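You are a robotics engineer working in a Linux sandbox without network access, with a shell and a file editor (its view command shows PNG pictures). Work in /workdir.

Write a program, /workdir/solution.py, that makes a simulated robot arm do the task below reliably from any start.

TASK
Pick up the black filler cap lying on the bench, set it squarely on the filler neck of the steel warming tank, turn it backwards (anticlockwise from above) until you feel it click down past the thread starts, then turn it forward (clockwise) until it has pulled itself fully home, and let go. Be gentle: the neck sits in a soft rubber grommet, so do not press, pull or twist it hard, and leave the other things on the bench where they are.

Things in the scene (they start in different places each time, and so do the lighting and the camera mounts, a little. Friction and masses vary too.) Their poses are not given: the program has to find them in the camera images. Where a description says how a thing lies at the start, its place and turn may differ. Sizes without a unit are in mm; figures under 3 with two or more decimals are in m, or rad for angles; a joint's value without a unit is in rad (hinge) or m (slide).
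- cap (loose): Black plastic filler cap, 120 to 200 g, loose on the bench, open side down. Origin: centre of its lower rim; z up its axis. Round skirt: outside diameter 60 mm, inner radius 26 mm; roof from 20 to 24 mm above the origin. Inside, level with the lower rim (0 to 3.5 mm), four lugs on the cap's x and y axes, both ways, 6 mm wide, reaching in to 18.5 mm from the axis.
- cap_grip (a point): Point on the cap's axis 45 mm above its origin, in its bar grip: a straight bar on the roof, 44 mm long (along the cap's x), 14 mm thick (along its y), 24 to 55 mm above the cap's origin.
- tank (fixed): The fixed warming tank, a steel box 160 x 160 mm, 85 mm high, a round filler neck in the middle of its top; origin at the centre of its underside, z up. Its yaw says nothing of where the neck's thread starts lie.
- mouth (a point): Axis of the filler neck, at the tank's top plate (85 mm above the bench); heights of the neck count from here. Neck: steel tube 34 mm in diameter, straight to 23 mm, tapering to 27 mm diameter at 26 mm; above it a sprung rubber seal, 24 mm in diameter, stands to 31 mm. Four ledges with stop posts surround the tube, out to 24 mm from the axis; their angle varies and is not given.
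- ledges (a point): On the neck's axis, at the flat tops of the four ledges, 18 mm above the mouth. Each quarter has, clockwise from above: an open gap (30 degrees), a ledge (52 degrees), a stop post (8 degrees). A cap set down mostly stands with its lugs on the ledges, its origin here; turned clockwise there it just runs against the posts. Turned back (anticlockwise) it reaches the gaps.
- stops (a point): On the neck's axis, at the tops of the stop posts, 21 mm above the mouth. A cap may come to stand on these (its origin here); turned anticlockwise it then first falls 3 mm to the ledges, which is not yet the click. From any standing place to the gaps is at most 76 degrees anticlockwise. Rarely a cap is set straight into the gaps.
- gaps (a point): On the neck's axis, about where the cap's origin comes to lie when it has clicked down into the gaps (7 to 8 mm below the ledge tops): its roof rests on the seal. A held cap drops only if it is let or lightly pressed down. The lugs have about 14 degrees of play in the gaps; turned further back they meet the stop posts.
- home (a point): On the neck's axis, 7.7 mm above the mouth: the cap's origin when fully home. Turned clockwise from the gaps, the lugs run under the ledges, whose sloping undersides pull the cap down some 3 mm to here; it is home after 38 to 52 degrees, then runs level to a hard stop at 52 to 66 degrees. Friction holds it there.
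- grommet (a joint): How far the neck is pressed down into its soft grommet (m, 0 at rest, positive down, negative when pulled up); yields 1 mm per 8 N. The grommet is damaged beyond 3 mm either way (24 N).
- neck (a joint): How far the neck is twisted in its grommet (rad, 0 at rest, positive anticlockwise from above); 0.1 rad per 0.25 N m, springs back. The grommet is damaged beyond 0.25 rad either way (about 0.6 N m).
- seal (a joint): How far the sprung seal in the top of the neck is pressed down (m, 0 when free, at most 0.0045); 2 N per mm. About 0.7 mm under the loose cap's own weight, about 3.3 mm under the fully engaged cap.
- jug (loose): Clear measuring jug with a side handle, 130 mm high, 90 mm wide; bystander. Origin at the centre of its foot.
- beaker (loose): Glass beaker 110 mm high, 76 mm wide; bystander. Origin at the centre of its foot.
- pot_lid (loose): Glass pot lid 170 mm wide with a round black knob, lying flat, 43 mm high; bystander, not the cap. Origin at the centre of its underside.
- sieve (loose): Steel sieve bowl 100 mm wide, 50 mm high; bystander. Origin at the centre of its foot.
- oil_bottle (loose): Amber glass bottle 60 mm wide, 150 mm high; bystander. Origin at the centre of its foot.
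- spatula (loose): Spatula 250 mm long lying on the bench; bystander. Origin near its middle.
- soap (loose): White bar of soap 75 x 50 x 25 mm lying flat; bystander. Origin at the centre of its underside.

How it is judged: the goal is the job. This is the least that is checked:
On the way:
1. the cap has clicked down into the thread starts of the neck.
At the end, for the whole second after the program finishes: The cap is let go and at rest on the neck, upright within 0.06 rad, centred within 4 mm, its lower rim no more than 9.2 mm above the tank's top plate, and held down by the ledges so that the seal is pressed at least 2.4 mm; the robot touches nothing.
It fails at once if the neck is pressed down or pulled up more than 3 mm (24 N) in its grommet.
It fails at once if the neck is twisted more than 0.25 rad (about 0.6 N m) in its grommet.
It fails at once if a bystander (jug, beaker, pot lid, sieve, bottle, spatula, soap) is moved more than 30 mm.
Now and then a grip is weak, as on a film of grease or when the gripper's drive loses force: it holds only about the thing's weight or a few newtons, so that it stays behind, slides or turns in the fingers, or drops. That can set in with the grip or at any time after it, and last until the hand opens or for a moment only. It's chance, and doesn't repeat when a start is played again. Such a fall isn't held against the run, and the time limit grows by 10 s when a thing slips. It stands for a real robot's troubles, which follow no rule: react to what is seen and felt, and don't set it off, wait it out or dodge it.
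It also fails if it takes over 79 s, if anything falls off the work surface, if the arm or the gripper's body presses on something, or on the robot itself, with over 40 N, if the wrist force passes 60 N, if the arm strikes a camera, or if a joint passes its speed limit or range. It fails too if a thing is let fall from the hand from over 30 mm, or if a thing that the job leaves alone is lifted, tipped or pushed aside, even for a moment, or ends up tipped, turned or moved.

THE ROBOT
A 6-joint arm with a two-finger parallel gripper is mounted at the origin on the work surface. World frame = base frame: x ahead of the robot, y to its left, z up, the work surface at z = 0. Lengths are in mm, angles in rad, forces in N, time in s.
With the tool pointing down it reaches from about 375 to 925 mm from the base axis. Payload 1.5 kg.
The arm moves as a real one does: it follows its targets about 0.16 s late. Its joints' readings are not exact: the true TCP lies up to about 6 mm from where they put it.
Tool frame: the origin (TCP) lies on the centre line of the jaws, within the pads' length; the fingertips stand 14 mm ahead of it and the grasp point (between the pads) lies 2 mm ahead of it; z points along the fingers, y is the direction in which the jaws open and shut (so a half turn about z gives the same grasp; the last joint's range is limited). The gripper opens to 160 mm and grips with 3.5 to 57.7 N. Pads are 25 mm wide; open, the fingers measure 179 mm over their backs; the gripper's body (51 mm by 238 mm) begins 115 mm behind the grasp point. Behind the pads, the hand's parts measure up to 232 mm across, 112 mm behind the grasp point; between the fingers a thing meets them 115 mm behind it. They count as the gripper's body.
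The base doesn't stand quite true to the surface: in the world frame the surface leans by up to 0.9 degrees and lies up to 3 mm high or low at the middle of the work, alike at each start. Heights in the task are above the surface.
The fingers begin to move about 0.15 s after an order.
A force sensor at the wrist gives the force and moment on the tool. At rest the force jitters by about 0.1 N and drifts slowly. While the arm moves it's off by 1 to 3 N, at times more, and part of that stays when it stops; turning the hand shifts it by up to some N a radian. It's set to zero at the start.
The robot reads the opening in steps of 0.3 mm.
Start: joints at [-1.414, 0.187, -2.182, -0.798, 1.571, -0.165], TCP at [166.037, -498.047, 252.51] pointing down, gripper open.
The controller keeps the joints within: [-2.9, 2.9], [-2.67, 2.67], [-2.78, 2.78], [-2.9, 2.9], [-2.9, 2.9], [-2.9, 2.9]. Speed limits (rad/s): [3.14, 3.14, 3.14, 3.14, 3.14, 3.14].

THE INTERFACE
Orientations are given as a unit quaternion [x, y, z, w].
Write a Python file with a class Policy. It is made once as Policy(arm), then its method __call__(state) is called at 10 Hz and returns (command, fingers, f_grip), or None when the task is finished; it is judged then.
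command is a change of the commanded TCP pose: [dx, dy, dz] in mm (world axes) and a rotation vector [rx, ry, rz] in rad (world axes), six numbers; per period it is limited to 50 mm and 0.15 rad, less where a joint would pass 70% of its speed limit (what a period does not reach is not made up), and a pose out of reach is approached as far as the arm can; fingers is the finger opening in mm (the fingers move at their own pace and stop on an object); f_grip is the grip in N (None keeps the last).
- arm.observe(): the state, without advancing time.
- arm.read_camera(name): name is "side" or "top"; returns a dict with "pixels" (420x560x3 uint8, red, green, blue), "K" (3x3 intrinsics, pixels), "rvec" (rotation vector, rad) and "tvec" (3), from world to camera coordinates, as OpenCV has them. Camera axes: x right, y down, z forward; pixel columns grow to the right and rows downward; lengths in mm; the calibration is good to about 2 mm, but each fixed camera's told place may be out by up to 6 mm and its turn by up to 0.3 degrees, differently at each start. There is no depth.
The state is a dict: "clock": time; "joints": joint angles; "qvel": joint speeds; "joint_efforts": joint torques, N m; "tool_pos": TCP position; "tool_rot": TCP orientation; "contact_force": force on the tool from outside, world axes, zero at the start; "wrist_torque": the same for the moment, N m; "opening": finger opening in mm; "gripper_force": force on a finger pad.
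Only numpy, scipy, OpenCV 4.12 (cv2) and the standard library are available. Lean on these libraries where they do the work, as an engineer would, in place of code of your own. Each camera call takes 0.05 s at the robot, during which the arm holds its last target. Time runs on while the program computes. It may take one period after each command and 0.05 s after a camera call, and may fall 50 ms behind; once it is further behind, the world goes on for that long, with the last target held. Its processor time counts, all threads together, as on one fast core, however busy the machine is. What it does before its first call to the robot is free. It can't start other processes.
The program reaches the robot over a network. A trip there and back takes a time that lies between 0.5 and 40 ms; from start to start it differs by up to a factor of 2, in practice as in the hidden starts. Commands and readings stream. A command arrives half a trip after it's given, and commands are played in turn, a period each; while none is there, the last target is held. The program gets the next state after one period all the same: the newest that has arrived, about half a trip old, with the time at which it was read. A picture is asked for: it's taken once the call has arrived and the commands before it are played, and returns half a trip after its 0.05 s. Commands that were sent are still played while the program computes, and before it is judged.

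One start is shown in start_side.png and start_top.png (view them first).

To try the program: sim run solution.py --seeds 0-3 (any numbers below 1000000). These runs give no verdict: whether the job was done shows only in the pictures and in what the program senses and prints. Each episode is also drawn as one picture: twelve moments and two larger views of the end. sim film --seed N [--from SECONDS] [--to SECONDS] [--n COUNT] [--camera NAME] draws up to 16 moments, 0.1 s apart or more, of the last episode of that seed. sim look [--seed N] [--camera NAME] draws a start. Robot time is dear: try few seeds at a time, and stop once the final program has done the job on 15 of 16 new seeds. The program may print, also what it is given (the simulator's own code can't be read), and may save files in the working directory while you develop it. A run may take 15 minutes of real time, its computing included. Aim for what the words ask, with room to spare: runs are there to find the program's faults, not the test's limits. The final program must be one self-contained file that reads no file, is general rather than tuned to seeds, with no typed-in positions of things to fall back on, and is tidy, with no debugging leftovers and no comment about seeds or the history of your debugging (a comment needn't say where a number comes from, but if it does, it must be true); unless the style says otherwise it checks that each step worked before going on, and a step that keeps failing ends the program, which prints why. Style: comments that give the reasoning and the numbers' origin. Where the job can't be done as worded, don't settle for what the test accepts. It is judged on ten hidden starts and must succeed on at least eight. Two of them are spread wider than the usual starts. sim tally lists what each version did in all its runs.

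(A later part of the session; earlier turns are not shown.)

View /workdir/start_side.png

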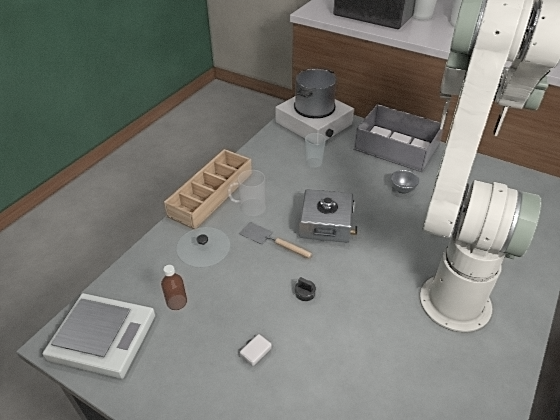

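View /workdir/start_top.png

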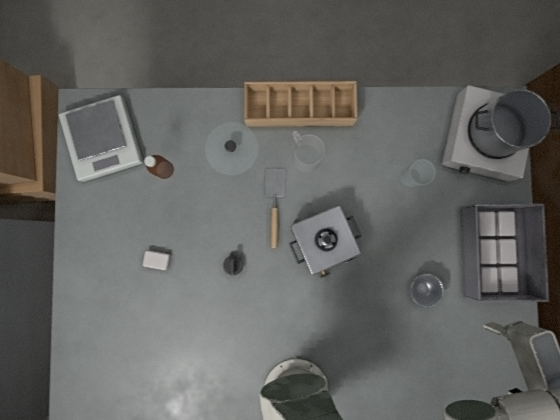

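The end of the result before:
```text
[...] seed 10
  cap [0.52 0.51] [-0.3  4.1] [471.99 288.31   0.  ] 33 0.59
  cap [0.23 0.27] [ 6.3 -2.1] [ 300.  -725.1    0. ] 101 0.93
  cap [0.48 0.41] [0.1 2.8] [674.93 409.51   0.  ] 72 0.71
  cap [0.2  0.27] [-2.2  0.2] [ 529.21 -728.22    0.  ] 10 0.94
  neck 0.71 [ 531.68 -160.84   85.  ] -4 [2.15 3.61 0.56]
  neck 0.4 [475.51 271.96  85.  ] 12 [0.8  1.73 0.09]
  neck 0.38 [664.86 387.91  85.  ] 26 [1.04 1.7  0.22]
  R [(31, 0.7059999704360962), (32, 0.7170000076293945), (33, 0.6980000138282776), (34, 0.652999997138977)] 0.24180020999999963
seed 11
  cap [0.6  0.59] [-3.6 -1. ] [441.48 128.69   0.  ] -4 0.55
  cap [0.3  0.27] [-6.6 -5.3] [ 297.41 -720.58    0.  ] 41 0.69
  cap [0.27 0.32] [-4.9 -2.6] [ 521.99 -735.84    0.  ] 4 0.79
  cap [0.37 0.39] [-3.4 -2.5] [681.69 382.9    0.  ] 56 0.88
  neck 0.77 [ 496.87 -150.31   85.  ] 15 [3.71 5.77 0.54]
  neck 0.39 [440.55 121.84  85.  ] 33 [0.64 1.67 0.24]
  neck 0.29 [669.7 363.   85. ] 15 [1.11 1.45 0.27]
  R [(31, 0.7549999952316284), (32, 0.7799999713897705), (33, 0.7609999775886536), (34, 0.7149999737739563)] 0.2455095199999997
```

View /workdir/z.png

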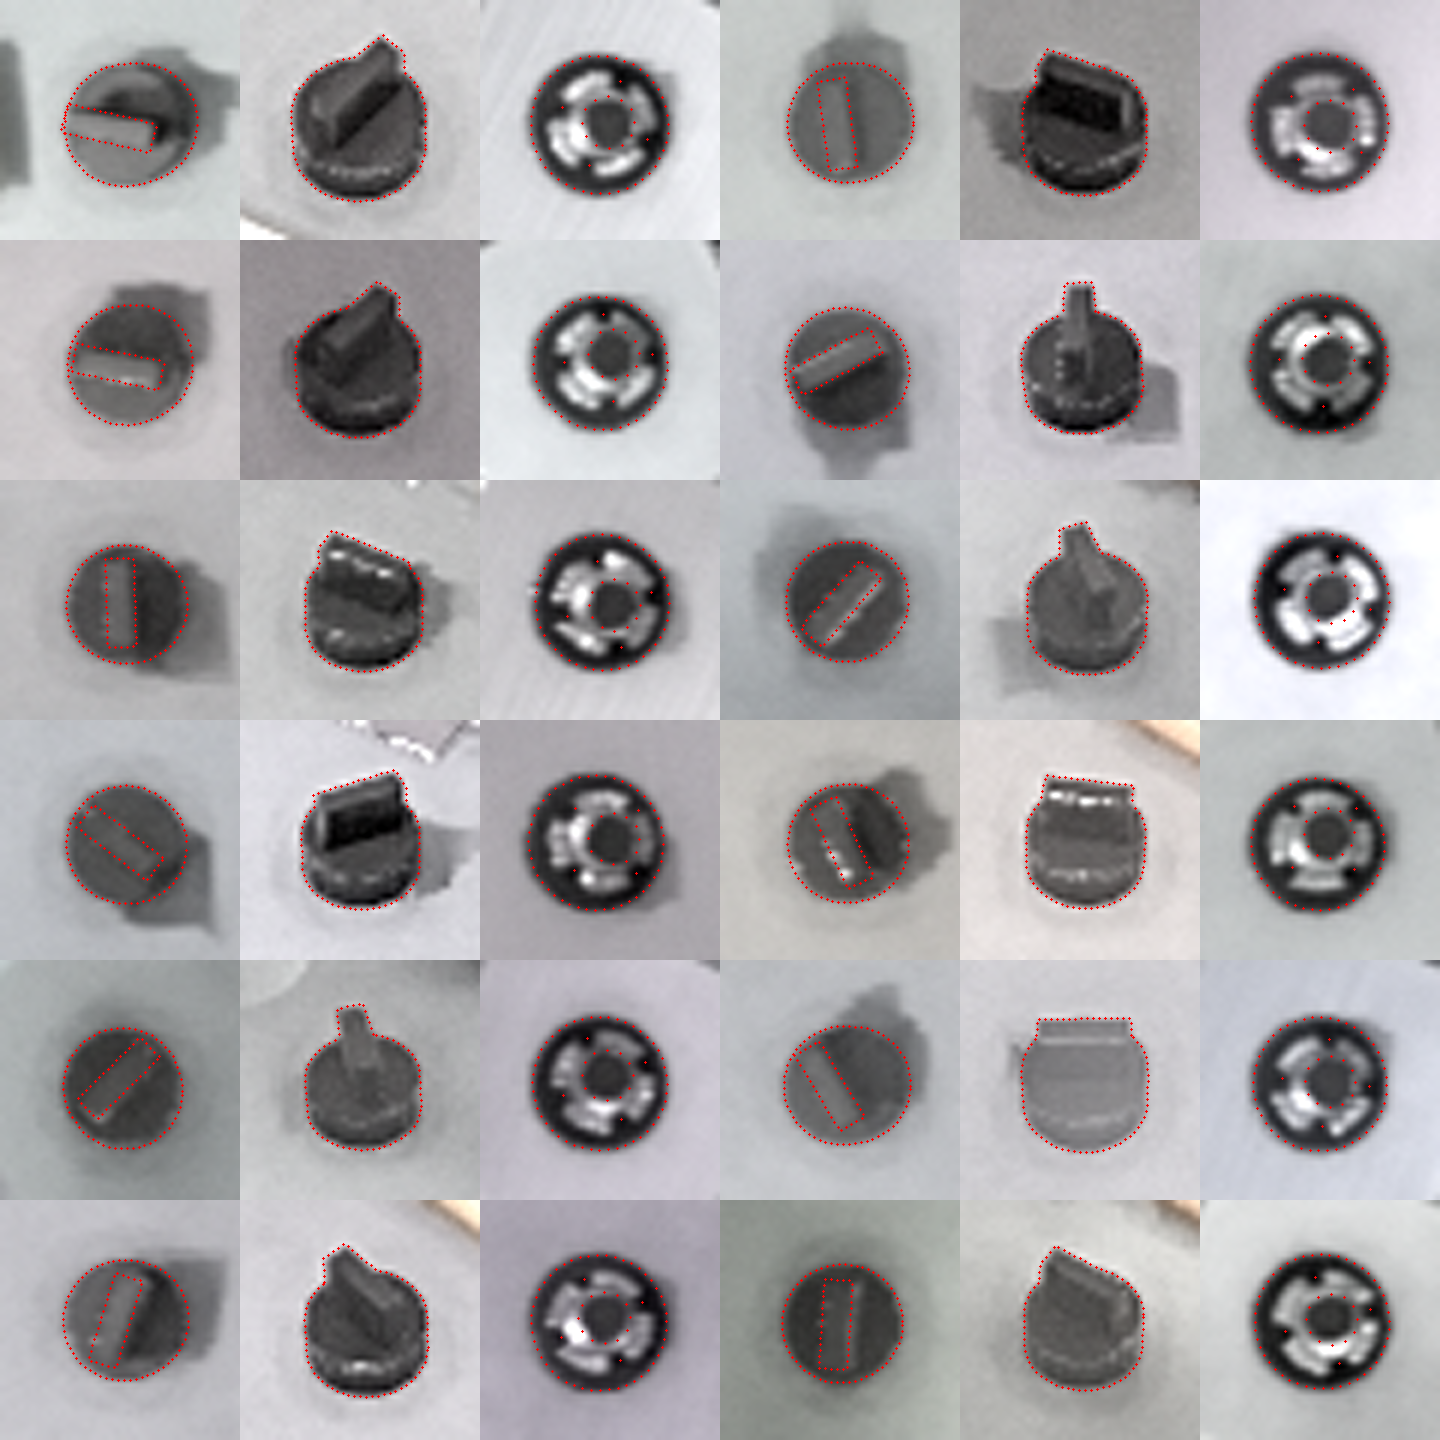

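```bash
cd /workdir; cp vis.py exp1.py; cat >> exp1.py <<'E'

import pickle
np.set_printoptions(precision=2,suppress=True)
def down(yaw): return Rotation.from_euler("z", yaw)*Rotation.from_euler("x", np.pi)
class Policy:
    def __init__(s, arm):
        s.arm=arm; s.job=s.run(); s.log=[]; s.tag=''; s.fingers=160; s.grip=15; s.pics=[]
    def __call__(s, st):
        s.st=st
        if not s.log: s.sync()
        s.log.append((s.tag,st,s.pos.copy(),s.yaw))
        c=next(s.job,None)
        if c is None or st['clock']>77: pickle.dump((s.log,s.pics),open('/workdir/data/log.pkl','wb')); return None
        return c
    def sync(s):
        s.pos=np.array(s.st['tool_pos']); s.rot=Rotation.from_quat(s.st['tool_rot']); x=s.rot.apply([1,0,0]); s.yaw=np.arctan2(x[1],x[0])
    def step(s,pos,yaw):
        r=down(yaw); c=np.r_[pos-s.pos,(r*s.rot.inv()).as_rotvec()]
        s.pos,s.yaw,s.rot=np.array(pos),yaw,r
        yield c,s.fingers,s.grip
    def wait(s,n):
        for _ in range(n): yield from s.step(s.pos,s.yaw)
    def move(s,pos,yaw,v=300):
        pol=lambda p,y:np.array([np.hypot(*p[:2]),np.arctan2(p[1],p[0]),p[2],y])
        a,b=pol(s.pos,s.yaw),pol(pos,yaw); d=np.linalg.norm(pos-s.pos)
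        n=int(np.ceil(10*max(d/v,abs(yaw-s.yaw)/0.9,np.sqrt(d/250))))
        for k in range(1,n+1):
            r,az,z,y=a+(b-a)*(1-np.cos(np.pi*k/n))/2
            yield from s.step(np.array([r*np.cos(az),r*np.sin(az),z]),y)
    def look(s):
        top,side=View(s.arm,'top'),View(s.arm,'side'); s.pics.append((top.rgb,side.rgb))
        f=max([fit_cap(top,side,g*[1,1,0]) for g in top.dark_rounds(30,12,2)],key=lambda f:f[0][1])
        n=max(find_neck(top),key=lambda n:n[0]); print(f,n)
        return f[1],f[2],n[1],n[2]
    def F(s): return np.r_[s.st['contact_force'],s.st['wrist_torque']]
    def run(s):
        cap,yaw,mouth,gap=s.look(); Z=np.array([0,0,1.])
        y1=nearest(yaw+np.pi/2,-0.4,np.pi); y2=nearest(yaw,0,np.pi)
        s.fingers=80; s.tag='go'
        yield from s.move(cap+200*Z,y1); yield from s.move(cap+47*Z,y1); yield from s.wait(3)
        s.tag='pinch';s.fingers=0; yield from s.wait(12); s.fingers=70; yield from s.wait(6)
        s.tag='rot';yield from s.move(s.pos,y2); yield from s.wait(3)
        s.tag='pinch';s.fingers=0; yield from s.wait(14); s.fingers=40; yield from s.wait(6)
        s.tag='away';yield from s.move(cap+200*Z,y2)
        yield from s.move(Rotation.from_euler('z',-.8).apply(cap)+230*Z,y2-.8); yield from s.wait(2)
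        c2,yy,_,_=s.look(); print('off',cap-c2,(nearest(yy,y2,np.pi)-y2)/DEG); mouth=mouth+cap-c2
        yield from s.move(cap+200*Z,y2); yield from s.move(cap+47*Z,y2); yield from s.wait(5)
        s.tag='grasp';s.fingers=0;s.grip=35; yield from s.wait(10)
        s.tag='lift';yield from s.move(cap+200*Z,y2); yield from s.wait(6)
        y3=nearest(gap-35*DEG,y2*.5-.5,np.pi/2)
        s.tag='carry';yield from s.move(mouth*[1,1,0]+200*Z,y3); yield from s.move(mouth+(47+38)*Z,y3); yield from s.wait(8)
        F0=s.F(); s.tag='desc'; print('mouth',mouth)
        s.pics.append((View(s.arm,'top').rgb,View(s.arm,'side').rgb))
        while np.linalg.norm((s.F()-F0)[:3])<2.5 and s.pos[2]>85+47+5: yield from s.step(s.pos-.3*Z,s.yaw)
        s.tag='hold'; yield from s.wait(8)
        s.tag='up'; yield from s.move(s.pos+2*Z,s.yaw); yield from s.wait(5)
        p0=s.pos.copy()
        for d in([1,0,0],[-1,0,0],[0,1,0],[0,-1,0]):
            s.tag='probe'; d=Rotation.from_euler('z',s.yaw).apply(d)
            for k in range(20):
                if (s.F()-F0)[:3]@d<-2.5: break
                yield from s.step(s.pos+.25*d,s.yaw)
            yield from s.wait(4); s.tag='back'; yield from s.step(p0,s.yaw); yield from s.wait(3)
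        s.tag='ccw'
        def comply(f,dy):
            F=s.F()-F0
            yield from s.step(s.pos+np.r_[np.clip(.02*F[:2],-.2,.2),np.clip(.05*(F[2]-f),-.4,.4)],s.yaw+dy)
        for k in range(12): yield from comply(4,0)
        for k in range(35):
            if abs((s.F()-F0)[5])>.2: break
            yield from comply(4,DEG)
        s.tag='drop'
        for k in range(45): yield from comply(4,0)
        s.tag='cw'
        for k in range(60):
            if abs((s.F()-F0)[5])>.25: break
            yield from comply(3,-1.5*DEG)
        s.tag='end';yield from s.wait(5); s.fingers=40; yield from s.wait(8); yield from s.move(s.pos+60*Z,s.yaw)
E
cat > pl.py <<'E'
import pickle,sys,numpy as np
from scipy.spatial.transform import Rotation
L=pickle.load(open(sys.argv[1],'rb'))[0]
a,b,k=(float(sys.argv[2]),float(sys.argv[3]),int(sys.argv[4])) if len(sys.argv)>2 else (0,99,1)
for t,s,p,y in L[::k]:
    if a<=s['clock']<=b:
        x=Rotation.from_quat(s['tool_rot']).apply([1,0,0]);f=lambda v,d:' '.join('%.*f'%(d,u) for u in v)
        print('%.1f'%s['clock'],t[:9],f(s['tool_pos'],1),'|',f(p-s['tool_pos'],1),'| %.1f|'%(np.degrees(np.arctan2(x[1],x[0]))),f(s['contact_force'],1),'|',f(s['wrist_torque'],2)[:-0 or None],'| %.1f %.0f'%(s['opening'],s['gripper_force']))
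E
sim run exp1.py --seeds 0; python3 pl.py data/log.pkl 0 30 2
```

```bash
cd /workdir; python3 pl.py data/log.pkl 30 80 1
```

```text
seed 0: ran (63.73 s, 0.12 s of it while the program computed)
  peaks (forces smoothed over 0.04 s; joint_speed as a share of its limit): {'wrist_N': 41.2, 'joint_speed': 0.7}
  printed:
    ((np.float32(0.5229318), np.float32(0.6827626), array([2.9, 3.3])), array([421. , 333.3,   0. ]), np.float64(1.3366921153479587)) (np.float32(0.7546013), array([ 505.  , -128.72,   85.  ]), np.float32(-0.37169945), np.float32(2.747467), np.float32(4.334751), np.float32(0.5687351))
    ((np.float32(0.2116228), np.float32(0.4010827), array([-7., -2.])), array([ 307.86, -732.22,    0.  ]), np.float64(0.9056336413731837)) (np.float32(0.34941086), array([722.82, 400.26,  85.  ]), np.float32(-0.5243082), np.float32(0.99774957), np.float32(1.7122644), np.float32(0.21155576))
    off [ 113.14 1065.52    0.  ] -24.697831282104453
    mouth [618.14 936.8   85.  ]
seed 0 drawn, picture: /workdir/pics/film_13_0.png
1 run
0.0  165.7 -496.0 248.4 | 0.0 0.0 0.0 | -71.6| 0.0 0.0 0.0 | -0.00 -0.00 0.00 | 160.0 0
0.6 go 167.5 -497.3 250.2 | 9.4 4.9 -2.4 | -71.5| -1.3 -0.3 0.1 | -0.04 0.08 -0.00 | 155.5 0
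0.8 go 185.0 -491.2 250.7 | 24.3 11.2 -4.6 | -70.4| -1.9 -0.6 -0.1 | -0.00 0.10 -0.01 | 118.0 0
1.0 go 222.6 -476.5 250.1 | 37.1 20.9 -6.6 | -68.1| 0.3 0.4 -0.3 | -0.00 0.10 -0.00 | 82.7 0
1.2 go 276.4 -448.4 247.2 | 46.0 33.5 -7.3 | -64.6| -1.2 -0.4 -0.2 | -0.04 0.09 0.01 | 80.1 0
1.4 go 340.7 -403.1 243.5 | 48.7 48.6 -7.9 | -60.0| -1.6 -1.1 -1.9 | -0.05 0.07 -0.00 | 80.1 0
1.6 go 407.0 -337.9 239.0 | 44.3 63.7 -8.3 | -54.6| -1.7 0.6 1.2 | -0.02 0.05 0.00 | 80.1 0
1.8 go 463.7 -256.3 234.2 | 35.3 79.0 -8.7 | -48.7| -2.4 -0.2 0.1 | -0.02 0.06 0.01 | 80.1 0
2.0 go 503.2 -164.5 229.5 | 23.1 93.5 -9.2 | -42.4| -2.1 -0.2 -0.8 | -0.01 0.09 0.02 | 80.1 0
2.2 go 523.0 -66.7 224.8 | 8.4 101.6 -9.5 | -36.2| -4.6 -1.0 0.4 | -0.02 0.12 0.02 | 80.1 0
2.4 go 522.9 33.2 220.1 | -5.5 98.3 -9.4 | -30.3| -4.5 -0.3 -1.2 | 0.01 0.14 0.03 | 80.1 0
2.6 go 505.3 125.7 215.6 | -14.0 86.0 -9.0 | -24.9| -5.1 -1.2 -0.3 | 0.01 0.19 0.03 | 80.1 0
2.8 go 477.6 201.2 211.8 | -15.8 70.9 -8.4 | -20.3| -6.5 -0.2 -0.0 | 0.01 0.23 0.04 | 80.1 0
3.0 go 448.5 256.3 208.9 | -11.6 55.3 -7.6 | -16.8| -7.0 -2.2 1.3 | -0.00 0.26 0.05 | 80.1 0
3.2 go 425.8 290.7 206.9 | -3.0 40.2 -6.8 | -14.4| -7.3 -2.3 0.2 | -0.01 0.29 0.06 | 80.1 0
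3.4 go 415.6 304.5 205.8 | 5.4 28.8 -11.6 | -13.5| -7.7 -2.0 0.3 | -0.06 0.32 0.05 | 80.1 0
3.6 go 416.4 306.7 191.5 | 4.6 26.6 -38.7 | -13.5| -7.5 -2.8 0.3 | -0.11 0.27 0.04 | 80.1 0
3.8 go 416.6 306.7 143.9 | 4.4 26.6 -49.7 | -13.5| -6.0 -2.6 0.5 | -0.10 0.26 0.04 | 80.1 0
4.0 go 415.3 306.0 87.0 | 5.7 27.3 -34.2 | -13.5| -7.3 -1.2 -0.9 | -0.05 0.23 0.04 | 80.1 0
4.2 go 419.4 312.6 61.6 | 1.6 20.7 -14.6 | -13.4| -10.4 -1.0 34.9 | 1.95 0.94 0.27 | 80.1 17
4.4 go 422.4 315.8 61.0 | -1.4 17.5 -14.0 | -13.4| -11.1 1.5 33.8 | 2.59 0.88 0.30 | 80.1 17
4.6 pinch 422.4 316.2 61.1 | -1.4 17.1 -14.1 | -13.4| -12.2 1.5 35.2 | 2.65 1.21 0.36 | 75.7 17
4.8 pinch 423.8 315.7 61.5 | -2.8 17.6 -14.5 | -13.5| -6.4 4.2 30.4 | 2.41 -0.17 0.04 | 38.2 16
5.0 pinch 423.8 315.6 61.5 | -2.8 17.7 -14.5 | -13.5| -7.3 3.2 31.5 | 2.26 0.06 0.05 | 37.5 22
5.2 pinch 423.8 315.6 61.5 | -2.8 17.7 -14.5 | -13.5| -7.2 3.2 31.5 | 2.25 0.05 0.06 | 37.5 22
5.4 pinch 423.8 315.6 61.5 | -2.8 17.7 -14.5 | -13.5| -7.3 3.0 31.6 | 2.26 0.08 0.07 | 37.5 22
5.6 pinch 423.8 315.6 61.5 | -2.8 17.7 -14.5 | -13.5| -7.3 3.3 31.7 | 2.25 0.07 0.07 | 37.5 22
5.8 pinch 423.7 314.2 61.4 | -2.7 19.1 -14.4 | -13.4| -13.5 -4.9 41.4 | 0.74 1.51 0.22 | 41.7 21
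6.0 pinch 424.4 313.9 61.3 | -3.4 19.4 -14.3 | -13.5| -6.2 -0.4 30.7 | 1.66 -0.23 0.03 | 68.7 15
6.2 pinch 424.3 313.8 61.2 | -3.3 19.5 -14.2 | -13.5| -6.3 -0.5 29.7 | 1.67 -0.24 0.02 | 70.0 15
6.4 rot 424.4 313.8 61.3 | -3.4 19.5 -14.3 | -12.9| -6.4 -0.8 29.7 | 1.64 -0.29 0.00 | 70.0 15
6.6 rot 424.8 313.8 61.4 | -3.8 19.5 -14.4 | -8.7| -5.9 -1.2 30.3 | 1.58 -0.44 -0.03 | 70.0 15
6.8 rot 425.3 314.3 61.7 | -4.3 19.0 -14.7 | 0.1| -4.6 -1.9 29.7 | 1.66 -0.51 -0.07 | 70.0 15
7.0 rot 425.3 315.3 62.0 | -4.3 18.0 -15.0 | 12.7| -5.6 -2.1 30.0 | 1.98 -0.29 -0.07 | 70.0 15
7.2 rot 424.0 316.8 61.8 | -3.0 16.5 -14.8 | 27.6| -8.0 -1.2 30.8 | 2.36 0.53 -0.01 | 70.0 15
7.4 rot 415.9 306.1 52.1 | 5.1 27.2 -5.1 | 43.0| -10.2 -13.2 -1.3 | -0.93 0.40 0.06 | 70.0 2
7.6 rot 415.2 306.7 51.7 | 5.8 26.6 -4.7 | 57.0| -8.2 -10.5 -1.0 | -0.40 0.25 0.13 | 70.0 0
7.8 rot 414.9 306.6 51.4 | 6.1 26.7 -4.4 | 67.8| -7.1 -11.5 -0.4 | -0.42 0.27 0.13 | 70.0 0
8.0 rot 414.5 306.4 51.1 | 6.5 26.9 -4.1 | 74.4| -6.7 -12.7 -0.5 | -0.46 0.23 0.14 | 70.0 0
8.2 rot 414.6 306.5 51.6 | 6.4 26.8 -4.6 | 76.3| -6.6 -12.8 0.2 | -0.47 0.22 0.13 | 70.0 0
8.4 pinch 414.2 306.3 52.2 | 6.8 27.0 -5.2 | 76.6| -6.6 -13.0 -0.2 | -0.47 0.25 0.14 | 70.0 0
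8.6 pinch 414.1 306.1 52.4 | 6.9 27.2 -5.4 | 76.6| -6.2 -13.3 -0.5 | -0.51 0.17 0.13 | 48.0 0
8.8 pinch 413.8 306.2 52.4 | 7.2 27.1 -5.4 | 76.6| -6.4 -12.5 -0.4 | -0.42 0.17 0.13 | 40.4 15
9.0 pinch 413.8 306.2 52.4 | 7.2 27.1 -5.4 | 76.6| -6.3 -12.5 -0.2 | -0.42 0.16 0.14 | 40.4 15
9.2 pinch 413.8 306.1 52.4 | 7.2 27.2 -5.4 | 76.6| -6.4 -12.7 -0.2 | -0.41 0.15 0.13 | 40.4 15
9.4 pinch 413.8 306.1 52.4 | 7.2 27.2 -5.4 | 76.6| -6.3 -12.5 0.0 | -0.41 0.16 0.14 | 40.4 15
9.6 pinch 413.8 306.1 52.4 | 7.2 27.2 -5.4 | 76.6| -6.2 -12.4 0.3 | -0.42 0.14 0.14 | 40.4 15
9.8 pinch 413.8 306.1 52.4 | 7.2 27.2 -5.4 | 76.6| -6.2 -12.7 -0.1 | -0.41 0.13 0.12 | 40.4 15
10.0 pinch 413.8 306.1 52.4 | 7.2 27.2 -5.4 | 76.6| -6.3 -12.5 -0.2 | -0.42 0.14 0.13 | 40.4 15
10.2 pinch 413.8 306.1 52.4 | 7.3 27.2 -5.4 | 76.6| -6.3 -12.4 0.2 | -0.42 0.13 0.13 | 40.4 15
10.4 away 413.5 306.0 52.4 | 7.5 27.3 0.4 | 76.6| -5.7 -12.4 -0.8 | -0.41 0.11 0.14 | 40.4 15
10.6 away 411.5 304.9 66.1 | 9.5 28.4 28.1 | 76.6| -5.7 -13.2 -3.0 | -0.45 0.19 0.15 | 40.4 15
10.8 away 411.3 304.9 112.8 | 9.7 28.5 39.9 | 76.6| -7.0 -14.3 -2.8 | -0.49 0.25 0.14 | 40.4 15
11.0 away 412.7 305.6 169.6 | 8.3 27.7 24.6 | 76.6| -6.2 -14.0 -0.2 | -0.51 0.23 0.14 | 40.4 15
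11.2 away 412.8 305.6 202.1 | 11.5 23.4 -1.7 | 76.6| -6.8 -12.2 -0.4 | -0.44 0.27 0.14 | 40.4 15
11.4 away 420.7 293.3 204.5 | 27.7 2.1 -1.3 | 75.0| -7.6 -12.3 -3.7 | -0.33 0.35 0.14 | 40.4 15
11.6 away 449.2 251.8 207.7 | 35.9 -21.5 0.8 | 69.6| -8.1 -11.7 -1.0 | -0.31 0.29 0.13 | 40.4 15
11.8 away 485.5 181.3 213.3 | 32.0 -38.2 1.7 | 61.1| -9.3 -11.3 -1.1 | -0.34 0.23 0.14 | 40.4 15
12.0 away 514.3 92.6 219.8 | 20.2 -41.0 1.7 | 51.1| -7.4 -11.0 -2.4 | -0.37 0.22 0.12 | 40.4 15
12.2 away 526.9 4.7 225.9 | 9.6 -27.8 0.8 | 41.6| -8.2 -10.2 -0.8 | -0.44 0.26 0.09 | 40.4 15
12.4 away 526.5 -62.0 230.4 | 6.6 -2.4 -0.8 | 34.5| -9.4 -8.6 -1.7 | -0.46 0.31 0.09 | 40.4 15
12.6 away 523.7 -93.0 232.8 | 8.7 23.2 -2.8 | 31.1| -9.4 -8.6 -1.9 | -0.40 0.37 0.10 | 40.4 15
13.1 away 525.1 -96.3 235.2 | 8.0 31.8 -5.5 | 30.8| -8.8 -7.7 -1.6 | -0.29 0.33 0.09 | 40.4 15
13.3 away 527.5 -83.0 235.3 | 9.0 59.9 -8.6 | 32.3| -8.4 -10.4 -1.5 | -0.49 0.33 0.09 | 40.4 15
13.5 away 530.3 -32.3 231.9 | 4.2 83.9 -10.4 | 37.7| -9.2 -8.9 -2.3 | -0.44 0.30 0.10 | 40.4 15
13.7 away 525.4 47.3 226.5 | -7.8 95.8 -11.5 | 46.2| -9.5 -9.7 -1.9 | -0.41 0.23 0.11 | 40.4 15
13.9 away 504.5 138.7 220.0 | -19.4 91.6 -11.5 | 56.2| -8.2 -11.6 -1.4 | -0.36 0.25 0.13 | 40.4 15
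14.1 away 469.9 221.0 213.7 | -21.5 74.4 -10.4 | 65.7| -7.5 -10.1 -1.5 | -0.31 0.28 0.14 | 40.4 15
14.3 away 435.3 278.3 208.9 | -10.9 50.8 -8.6 | 72.8| -7.4 -10.5 -2.2 | -0.31 0.33 0.14 | 40.4 15
14.5 away 416.8 303.6 206.6 | 4.2 29.7 -12.5 | 76.2| -7.3 -11.7 -1.0 | -0.38 0.33 0.14 | 40.4 15
14.7 away 416.7 306.7 191.9 | 4.3 26.6 -39.2 | 76.5| -6.7 -13.8 -0.1 | -0.51 0.26 0.14 | 40.4 15
14.9 away 417.1 306.8 144.3 | 3.9 26.5 -50.1 | 76.5| -6.5 -13.9 -2.1 | -0.50 0.23 0.13 | 40.4 15
15.1 away 415.8 306.1 87.3 | 5.2 27.2 -34.5 | 76.5| -6.9 -12.2 -2.8 | -0.44 0.22 0.14 | 40.4 15
15.3 away 413.7 305.0 54.3 | 7.3 28.3 -7.3 | 76.5| -7.2 -12.5 -3.8 | -0.46 0.25 0.14 | 40.4 15
15.5 away 415.5 306.3 53.2 | 5.5 27.0 -6.2 | 76.5| -6.7 -12.8 -1.7 | -0.47 0.22 0.14 | 40.4 15
15.7 away 414.6 306.3 53.1 | 6.4 27.0 -6.1 | 76.6| -6.2 -12.8 -1.8 | -0.48 0.23 0.14 | 40.4 15
15.9 grasp 414.2 306.3 53.0 | 6.8 27.0 -6.0 | 76.6| -6.4 -12.6 -2.1 | -0.48 0.23 0.12 | 39.4 35
16.1 grasp 414.0 306.2 52.7 | 7.0 27.2 -5.7 | 76.6| -6.2 -12.7 -2.1 | -0.47 0.23 0.13 | 39.4 35
16.3 grasp 413.8 306.1 52.5 | 7.2 27.2 -5.5 | 76.6| -6.6 -12.8 -1.7 | -0.47 0.24 0.13 | 39.4 35
16.5 grasp 413.8 306.1 52.4 | 7.2 27.2 -5.4 | 76.6| -6.6 -12.6 -1.2 | -0.50 0.25 0.14 | 39.4 35
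16.7 grasp 413.8 306.1 52.4 | 7.2 27.2 -5.4 | 76.6| -6.6 -12.7 -1.2 | -0.49 0.25 0.13 | 39.4 35
16.9 lift 412.4 305.3 54.7 | 8.6 28.0 14.7 | 76.6| -6.0 -12.8 -3.8 | -0.46 0.21 0.14 | 39.4 35
17.1 lift 412.1 305.1 86.5 | 8.9 28.2 37.0 | 76.6| -6.6 -12.1 -0.9 | -0.46 0.18 0.14 | 39.4 35
17.3 lift 412.7 305.5 142.4 | 8.3 27.8 35.2 | 76.6| -7.2 -12.5 -1.7 | -0.49 0.22 0.13 | 39.4 35
17.5 lift 413.5 306.1 190.7 | 7.5 27.2 9.3 | 76.6| -6.6 -11.9 -1.5 | -0.52 0.25 0.13 | 39.4 35
17.7 lift 412.5 305.7 204.7 | 8.5 27.6 -4.7 | 76.6| -7.0 -12.5 -1.4 | -0.46 0.24 0.13 | 39.4 35
17.9 lift 412.7 305.6 204.3 | 8.3 27.7 -4.3 | 76.6| -6.3 -12.6 -1.8 | -0.48 0.20 0.13 | 39.4 35
18.1 lift 413.2 306.0 204.7 | 7.8 27.3 -4.7 | 76.6| -6.4 -12.6 -1.7 | -0.48 0.22 0.13 | 39.4 35
18.3 carry 414.9 307.5 205.1 | 13.2 36.0 -5.1 | 76.3| -6.7 -13.9 -1.3 | -0.59 0.28 0.14 | 39.4 35
18.5 carry 426.1 323.4 205.3 | 22.1 50.1 -5.3 | 75.0| -7.4 -13.9 -1.7 | -0.57 0.28 0.13 | 39.4 35
18.7 carry 448.5 358.1 204.7 | 29.2 64.7 -4.7 | 72.1| -7.3 -13.0 -1.8 | -0.56 0.30 0.14 | 39.4 35
18.9 carry 479.5 411.3 203.8 | 32.5 77.9 -3.8 | 67.8| -6.7 -12.8 -1.8 | -0.54 0.27 0.13 | 39.4 35
19.1 carry 513.9 480.6 202.4 | 31.8 88.0 -2.4 | 62.5| -8.9 -13.6 -1.0 | -0.50 0.28 0.13 | 39.4 35
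19.3 carry 546.6 561.9 200.6 | 27.7 93.4 -0.6 | 56.6| -7.9 -12.2 -2.6 | -0.45 0.27 0.13 | 39.4 35
19.5 carry 573.3 648.3 198.7 | 22.0 93.6 1.3 | 50.8| -8.0 -10.2 -1.8 | -0.28 0.22 0.13 | 39.4 35
19.7 carry 589.3 715.1 196.4 | 19.1 105.3 3.6 | 46.7| -9.2 -7.8 -1.8 | -0.18 0.26 0.12 | 39.4 35
19.9 carry 590.7 747.1 191.3 | 24.3 135.6 8.7 | 43.3| -7.2 -9.9 -1.0 | -0.37 0.10 0.13 | 39.4 35
20.1 carry 565.2 772.0 185.3 | 52.4 151.0 14.7 | 40.3| -9.3 -8.9 -1.5 | -0.28 0.40 0.13 | 39.4 35
20.3 carry 553.9 788.2 183.6 | 64.3 148.6 16.4 | 38.2| -8.8 -7.7 -1.5 | -0.26 0.35 0.11 | 39.4 35
20.5 carry 551.5 792.0 178.6 | 66.6 144.8 6.4 | 37.5| -9.0 -8.7 -2.0 | -0.35 0.37 0.11 | 39.4 35
20.7 carry 551.8 792.2 166.4 | 66.4 144.6 3.6 | 37.4| -9.4 -8.1 -2.7 | -0.32 0.34 0.12 | 39.4 35
20.9 carry 551.7 791.5 156.4 | 66.5 145.3 13.6 | 37.3| -9.4 -8.7 -3.7 | -0.38 0.35 0.11 | 39.4 35
21.1 carry 553.5 793.5 163.8 | 64.7 143.3 6.2 | 37.3| -8.8 -8.5 -1.6 | -0.37 0.33 0.11 | 39.4 35
21.3 carry 553.0 793.3 162.8 | 65.1 143.5 7.2 | 37.4| -8.7 -8.4 -2.0 | -0.35 0.37 0.12 | 39.4 35
21.5 carry 552.9 793.3 162.7 | 65.2 143.5 7.3 | 37.4| -8.9 -7.9 -1.9 | -0.33 0.36 0.11 | 39.4 35
22.0 desc 552.8 793.3 162.7 | 65.3 143.5 6.7 | 37.4| -8.7 -8.1 -1.6 | -0.34 0.34 0.11 | 39.4 35
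22.2 desc 552.9 793.3 162.2 | 65.3 143.5 6.6 | 37.4| -9.1 -8.1 -1.7 | -0.35 0.36 0.11 | 39.4 35
22.4 desc 552.9 793.3 161.7 | 65.2 143.5 6.5 | 37.4| -8.6 -7.9 -1.7 | -0.34 0.34 0.11 | 39.4 35
22.6 desc 552.9 793.4 161.2 | 65.2 143.4 6.4 | 37.4| -8.8 -8.3 -2.0 | -0.35 0.35 0.11 | 39.4 35
22.8 desc 552.9 793.4 160.7 | 65.2 143.4 6.3 | 37.4| -8.5 -8.0 -1.7 | -0.34 0.35 0.11 | 39.4 35
23.0 desc 552.9 793.4 160.2 | 65.2 143.4 6.2 | 37.4| -8.9 -8.3 -1.8 | -0.35 0.35 0.11 | 39.4 35
23.2 desc 553.0 793.4 159.7 | 65.2 143.4 6.1 | 37.4| -8.9 -8.4 -1.6 | -0.36 0.35 0.11 | 39.4 35
23.4 desc 552.9 793.3 158.7 | 65.2 143.5 6.5 | 37.4| -8.8 -8.2 -1.7 | -0.34 0.35 0.11 | 39.4 35
23.6 desc 552.9 793.3 158.0 | 65.2 143.5 6.6 | 37.4| -8.7 -8.5 -1.9 | -0.37 0.35 0.12 | 39.4 35
23.8 desc 552.9 793.3 157.3 | 65.2 143.5 6.7 | 37.4| -8.7 -8.5 -1.8 | -0.36 0.35 0.10 | 39.4 35
24.0 desc 552.9 793.3 156.7 | 65.3 143.5 6.7 | 37.4| -8.9 -8.6 -2.1 | -0.35 0.33 0.11 | 39.4 35
24.2 desc 552.9 793.3 156.1 | 65.2 143.5 6.7 | 37.4| -8.7 -8.4 -1.9 | -0.35 0.34 0.11 | 39.4 35
24.4 desc 552.9 793.3 155.5 | 65.2 143.5 6.7 | 37.4| -8.5 -8.6 -1.8 | -0.35 0.35 0.10 | 39.4 35
24.6 desc 552.9 793.3 154.9 | 65.2 143.5 6.7 | 37.4| -8.9 -8.2 -2.0 | -0.36 0.34 0.10 | 39.4 35
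24.8 desc 552.9 793.3 154.3 | 65.2 143.5 6.7 | 37.4| -9.1 -8.1 -1.7 | -0.35 0.35 0.11 | 39.4 35
25.0 desc 552.9 793.3 153.7 | 65.2 143.5 6.7 | 37.4| -8.8 -8.2 -1.9 | -0.35 0.36 0.12 | 39.4 35
25.2 desc 552.9 793.3 153.1 | 65.2 143.5 6.7 | 37.4| -8.7 -8.6 -1.9 | -0.35 0.36 0.11 | 39.4 35
25.4 desc 552.9 793.3 152.5 | 65.3 143.5 6.7 | 37.4| -8.8 -8.2 -1.7 | -0.34 0.35 0.11 | 39.4 35
25.6 desc 552.9 793.3 151.9 | 65.2 143.5 6.7 | 37.4| -8.9 -8.5 -1.7 | -0.35 0.34 0.12 | 39.4 35
25.8 desc 552.9 793.3 151.3 | 65.2 143.5 6.7 | 37.4| -8.7 -8.5 -1.5 | -0.35 0.35 0.11 | 39.4 35
26.0 desc 552.9 793.3 150.7 | 65.2 143.5 6.7 | 37.4| -8.8 -8.4 -1.4 | -0.35 0.35 0.11 | 39.4 35
26.2 desc 552.9 793.3 150.1 | 65.2 143.5 6.7 | 37.4| -8.8 -8.6 -1.7 | -0.36 0.35 0.11 | 39.4 35
26.4 desc 552.9 793.3 149.5 | 65.2 143.5 6.7 | 37.4| -8.9 -8.6 -1.8 | -0.36 0.35 0.11 | 39.4 35
26.6 desc 552.9 793.3 148.9 | 65.3 143.5 6.7 | 37.4| -9.0 -8.3 -2.0 | -0.36 0.34 0.12 | 39.4 35
26.8 desc 552.9 793.3 148.3 | 65.3 143.5 6.7 | 37.4| -9.0 -8.5 -1.7 | -0.36 0.35 0.11 | 39.4 35
27.0 desc 552.9 793.3 147.7 | 65.3 143.5 6.7 | 37.4| -8.9 -8.6 -1.5 | -0.36 0.35 0.11 | 39.4 35
27.2 desc 552.9 793.3 147.1 | 65.2 143.5 6.7 | 37.4| -8.9 -8.2 -2.1 | -0.35 0.35 0.10 | 39.4 35
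27.4 desc 552.9 793.3 146.5 | 65.3 143.5 6.7 | 37.4| -8.6 -8.3 -1.8 | -0.36 0.34 0.10 | 39.4 35
27.6 desc 552.9 793.3 145.9 | 65.3 143.5 6.7 | 37.4| -8.8 -8.1 -1.8 | -0.36 0.34 0.11 | 39.4 35
27.8 desc 552.9 793.3 145.3 | 65.3 143.5 6.7 | 37.4| -9.2 -8.1 -1.9 | -0.35 0.35 0.11 | 39.4 35
28.0 desc 552.9 793.3 144.7 | 65.3 143.5 6.7 | 37.4| -8.9 -8.2 -1.4 | -0.37 0.35 0.10 | 39.4 35
28.2 desc 552.9 793.3 144.1 | 65.3 143.5 6.7 | 37.4| -9.0 -8.4 -2.0 | -0.35 0.35 0.12 | 39.4 35
28.4 desc 552.9 793.3 143.5 | 65.2 143.5 6.7 | 37.4| -9.0 -8.2 -1.9 | -0.36 0.34 0.11 | 39.4 35
28.6 desc 552.9 793.3 142.9 | 65.3 143.5 6.7 | 37.4| -8.6 -8.3 -1.8 | -0.35 0.34 0.12 | 39.4 35
28.8 desc 552.9 793.3 142.3 | 65.3 143.5 6.7 | 37.4| -8.7 -8.2 -2.0 | -0.36 0.34 0.11 | 39.4 35
29.0 desc 552.9 793.3 141.7 | 65.3 143.5 6.7 | 37.4| -8.8 -8.3 -1.7 | -0.35 0.35 0.11 | 39.4 35
29.2 desc 552.9 793.3 141.1 | 65.2 143.5 6.7 | 37.4| -8.8 -8.4 -1.9 | -0.36 0.35 0.10 | 39.4 35
29.4 desc 552.9 793.3 140.5 | 65.2 143.5 6.7 | 37.4| -8.9 -8.5 -1.7 | -0.35 0.34 0.10 | 39.4 35
29.6 desc 552.9 793.3 139.9 | 65.3 143.5 6.7 | 37.4| -9.0 -8.4 -2.1 | -0.35 0.35 0.11 | 39.4 35
29.8 desc 552.9 793.3 139.3 | 65.3 143.5 6.7 | 37.4| -8.9 -8.2 -2.0 | -0.35 0.35 0.12 | 39.4 35
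```

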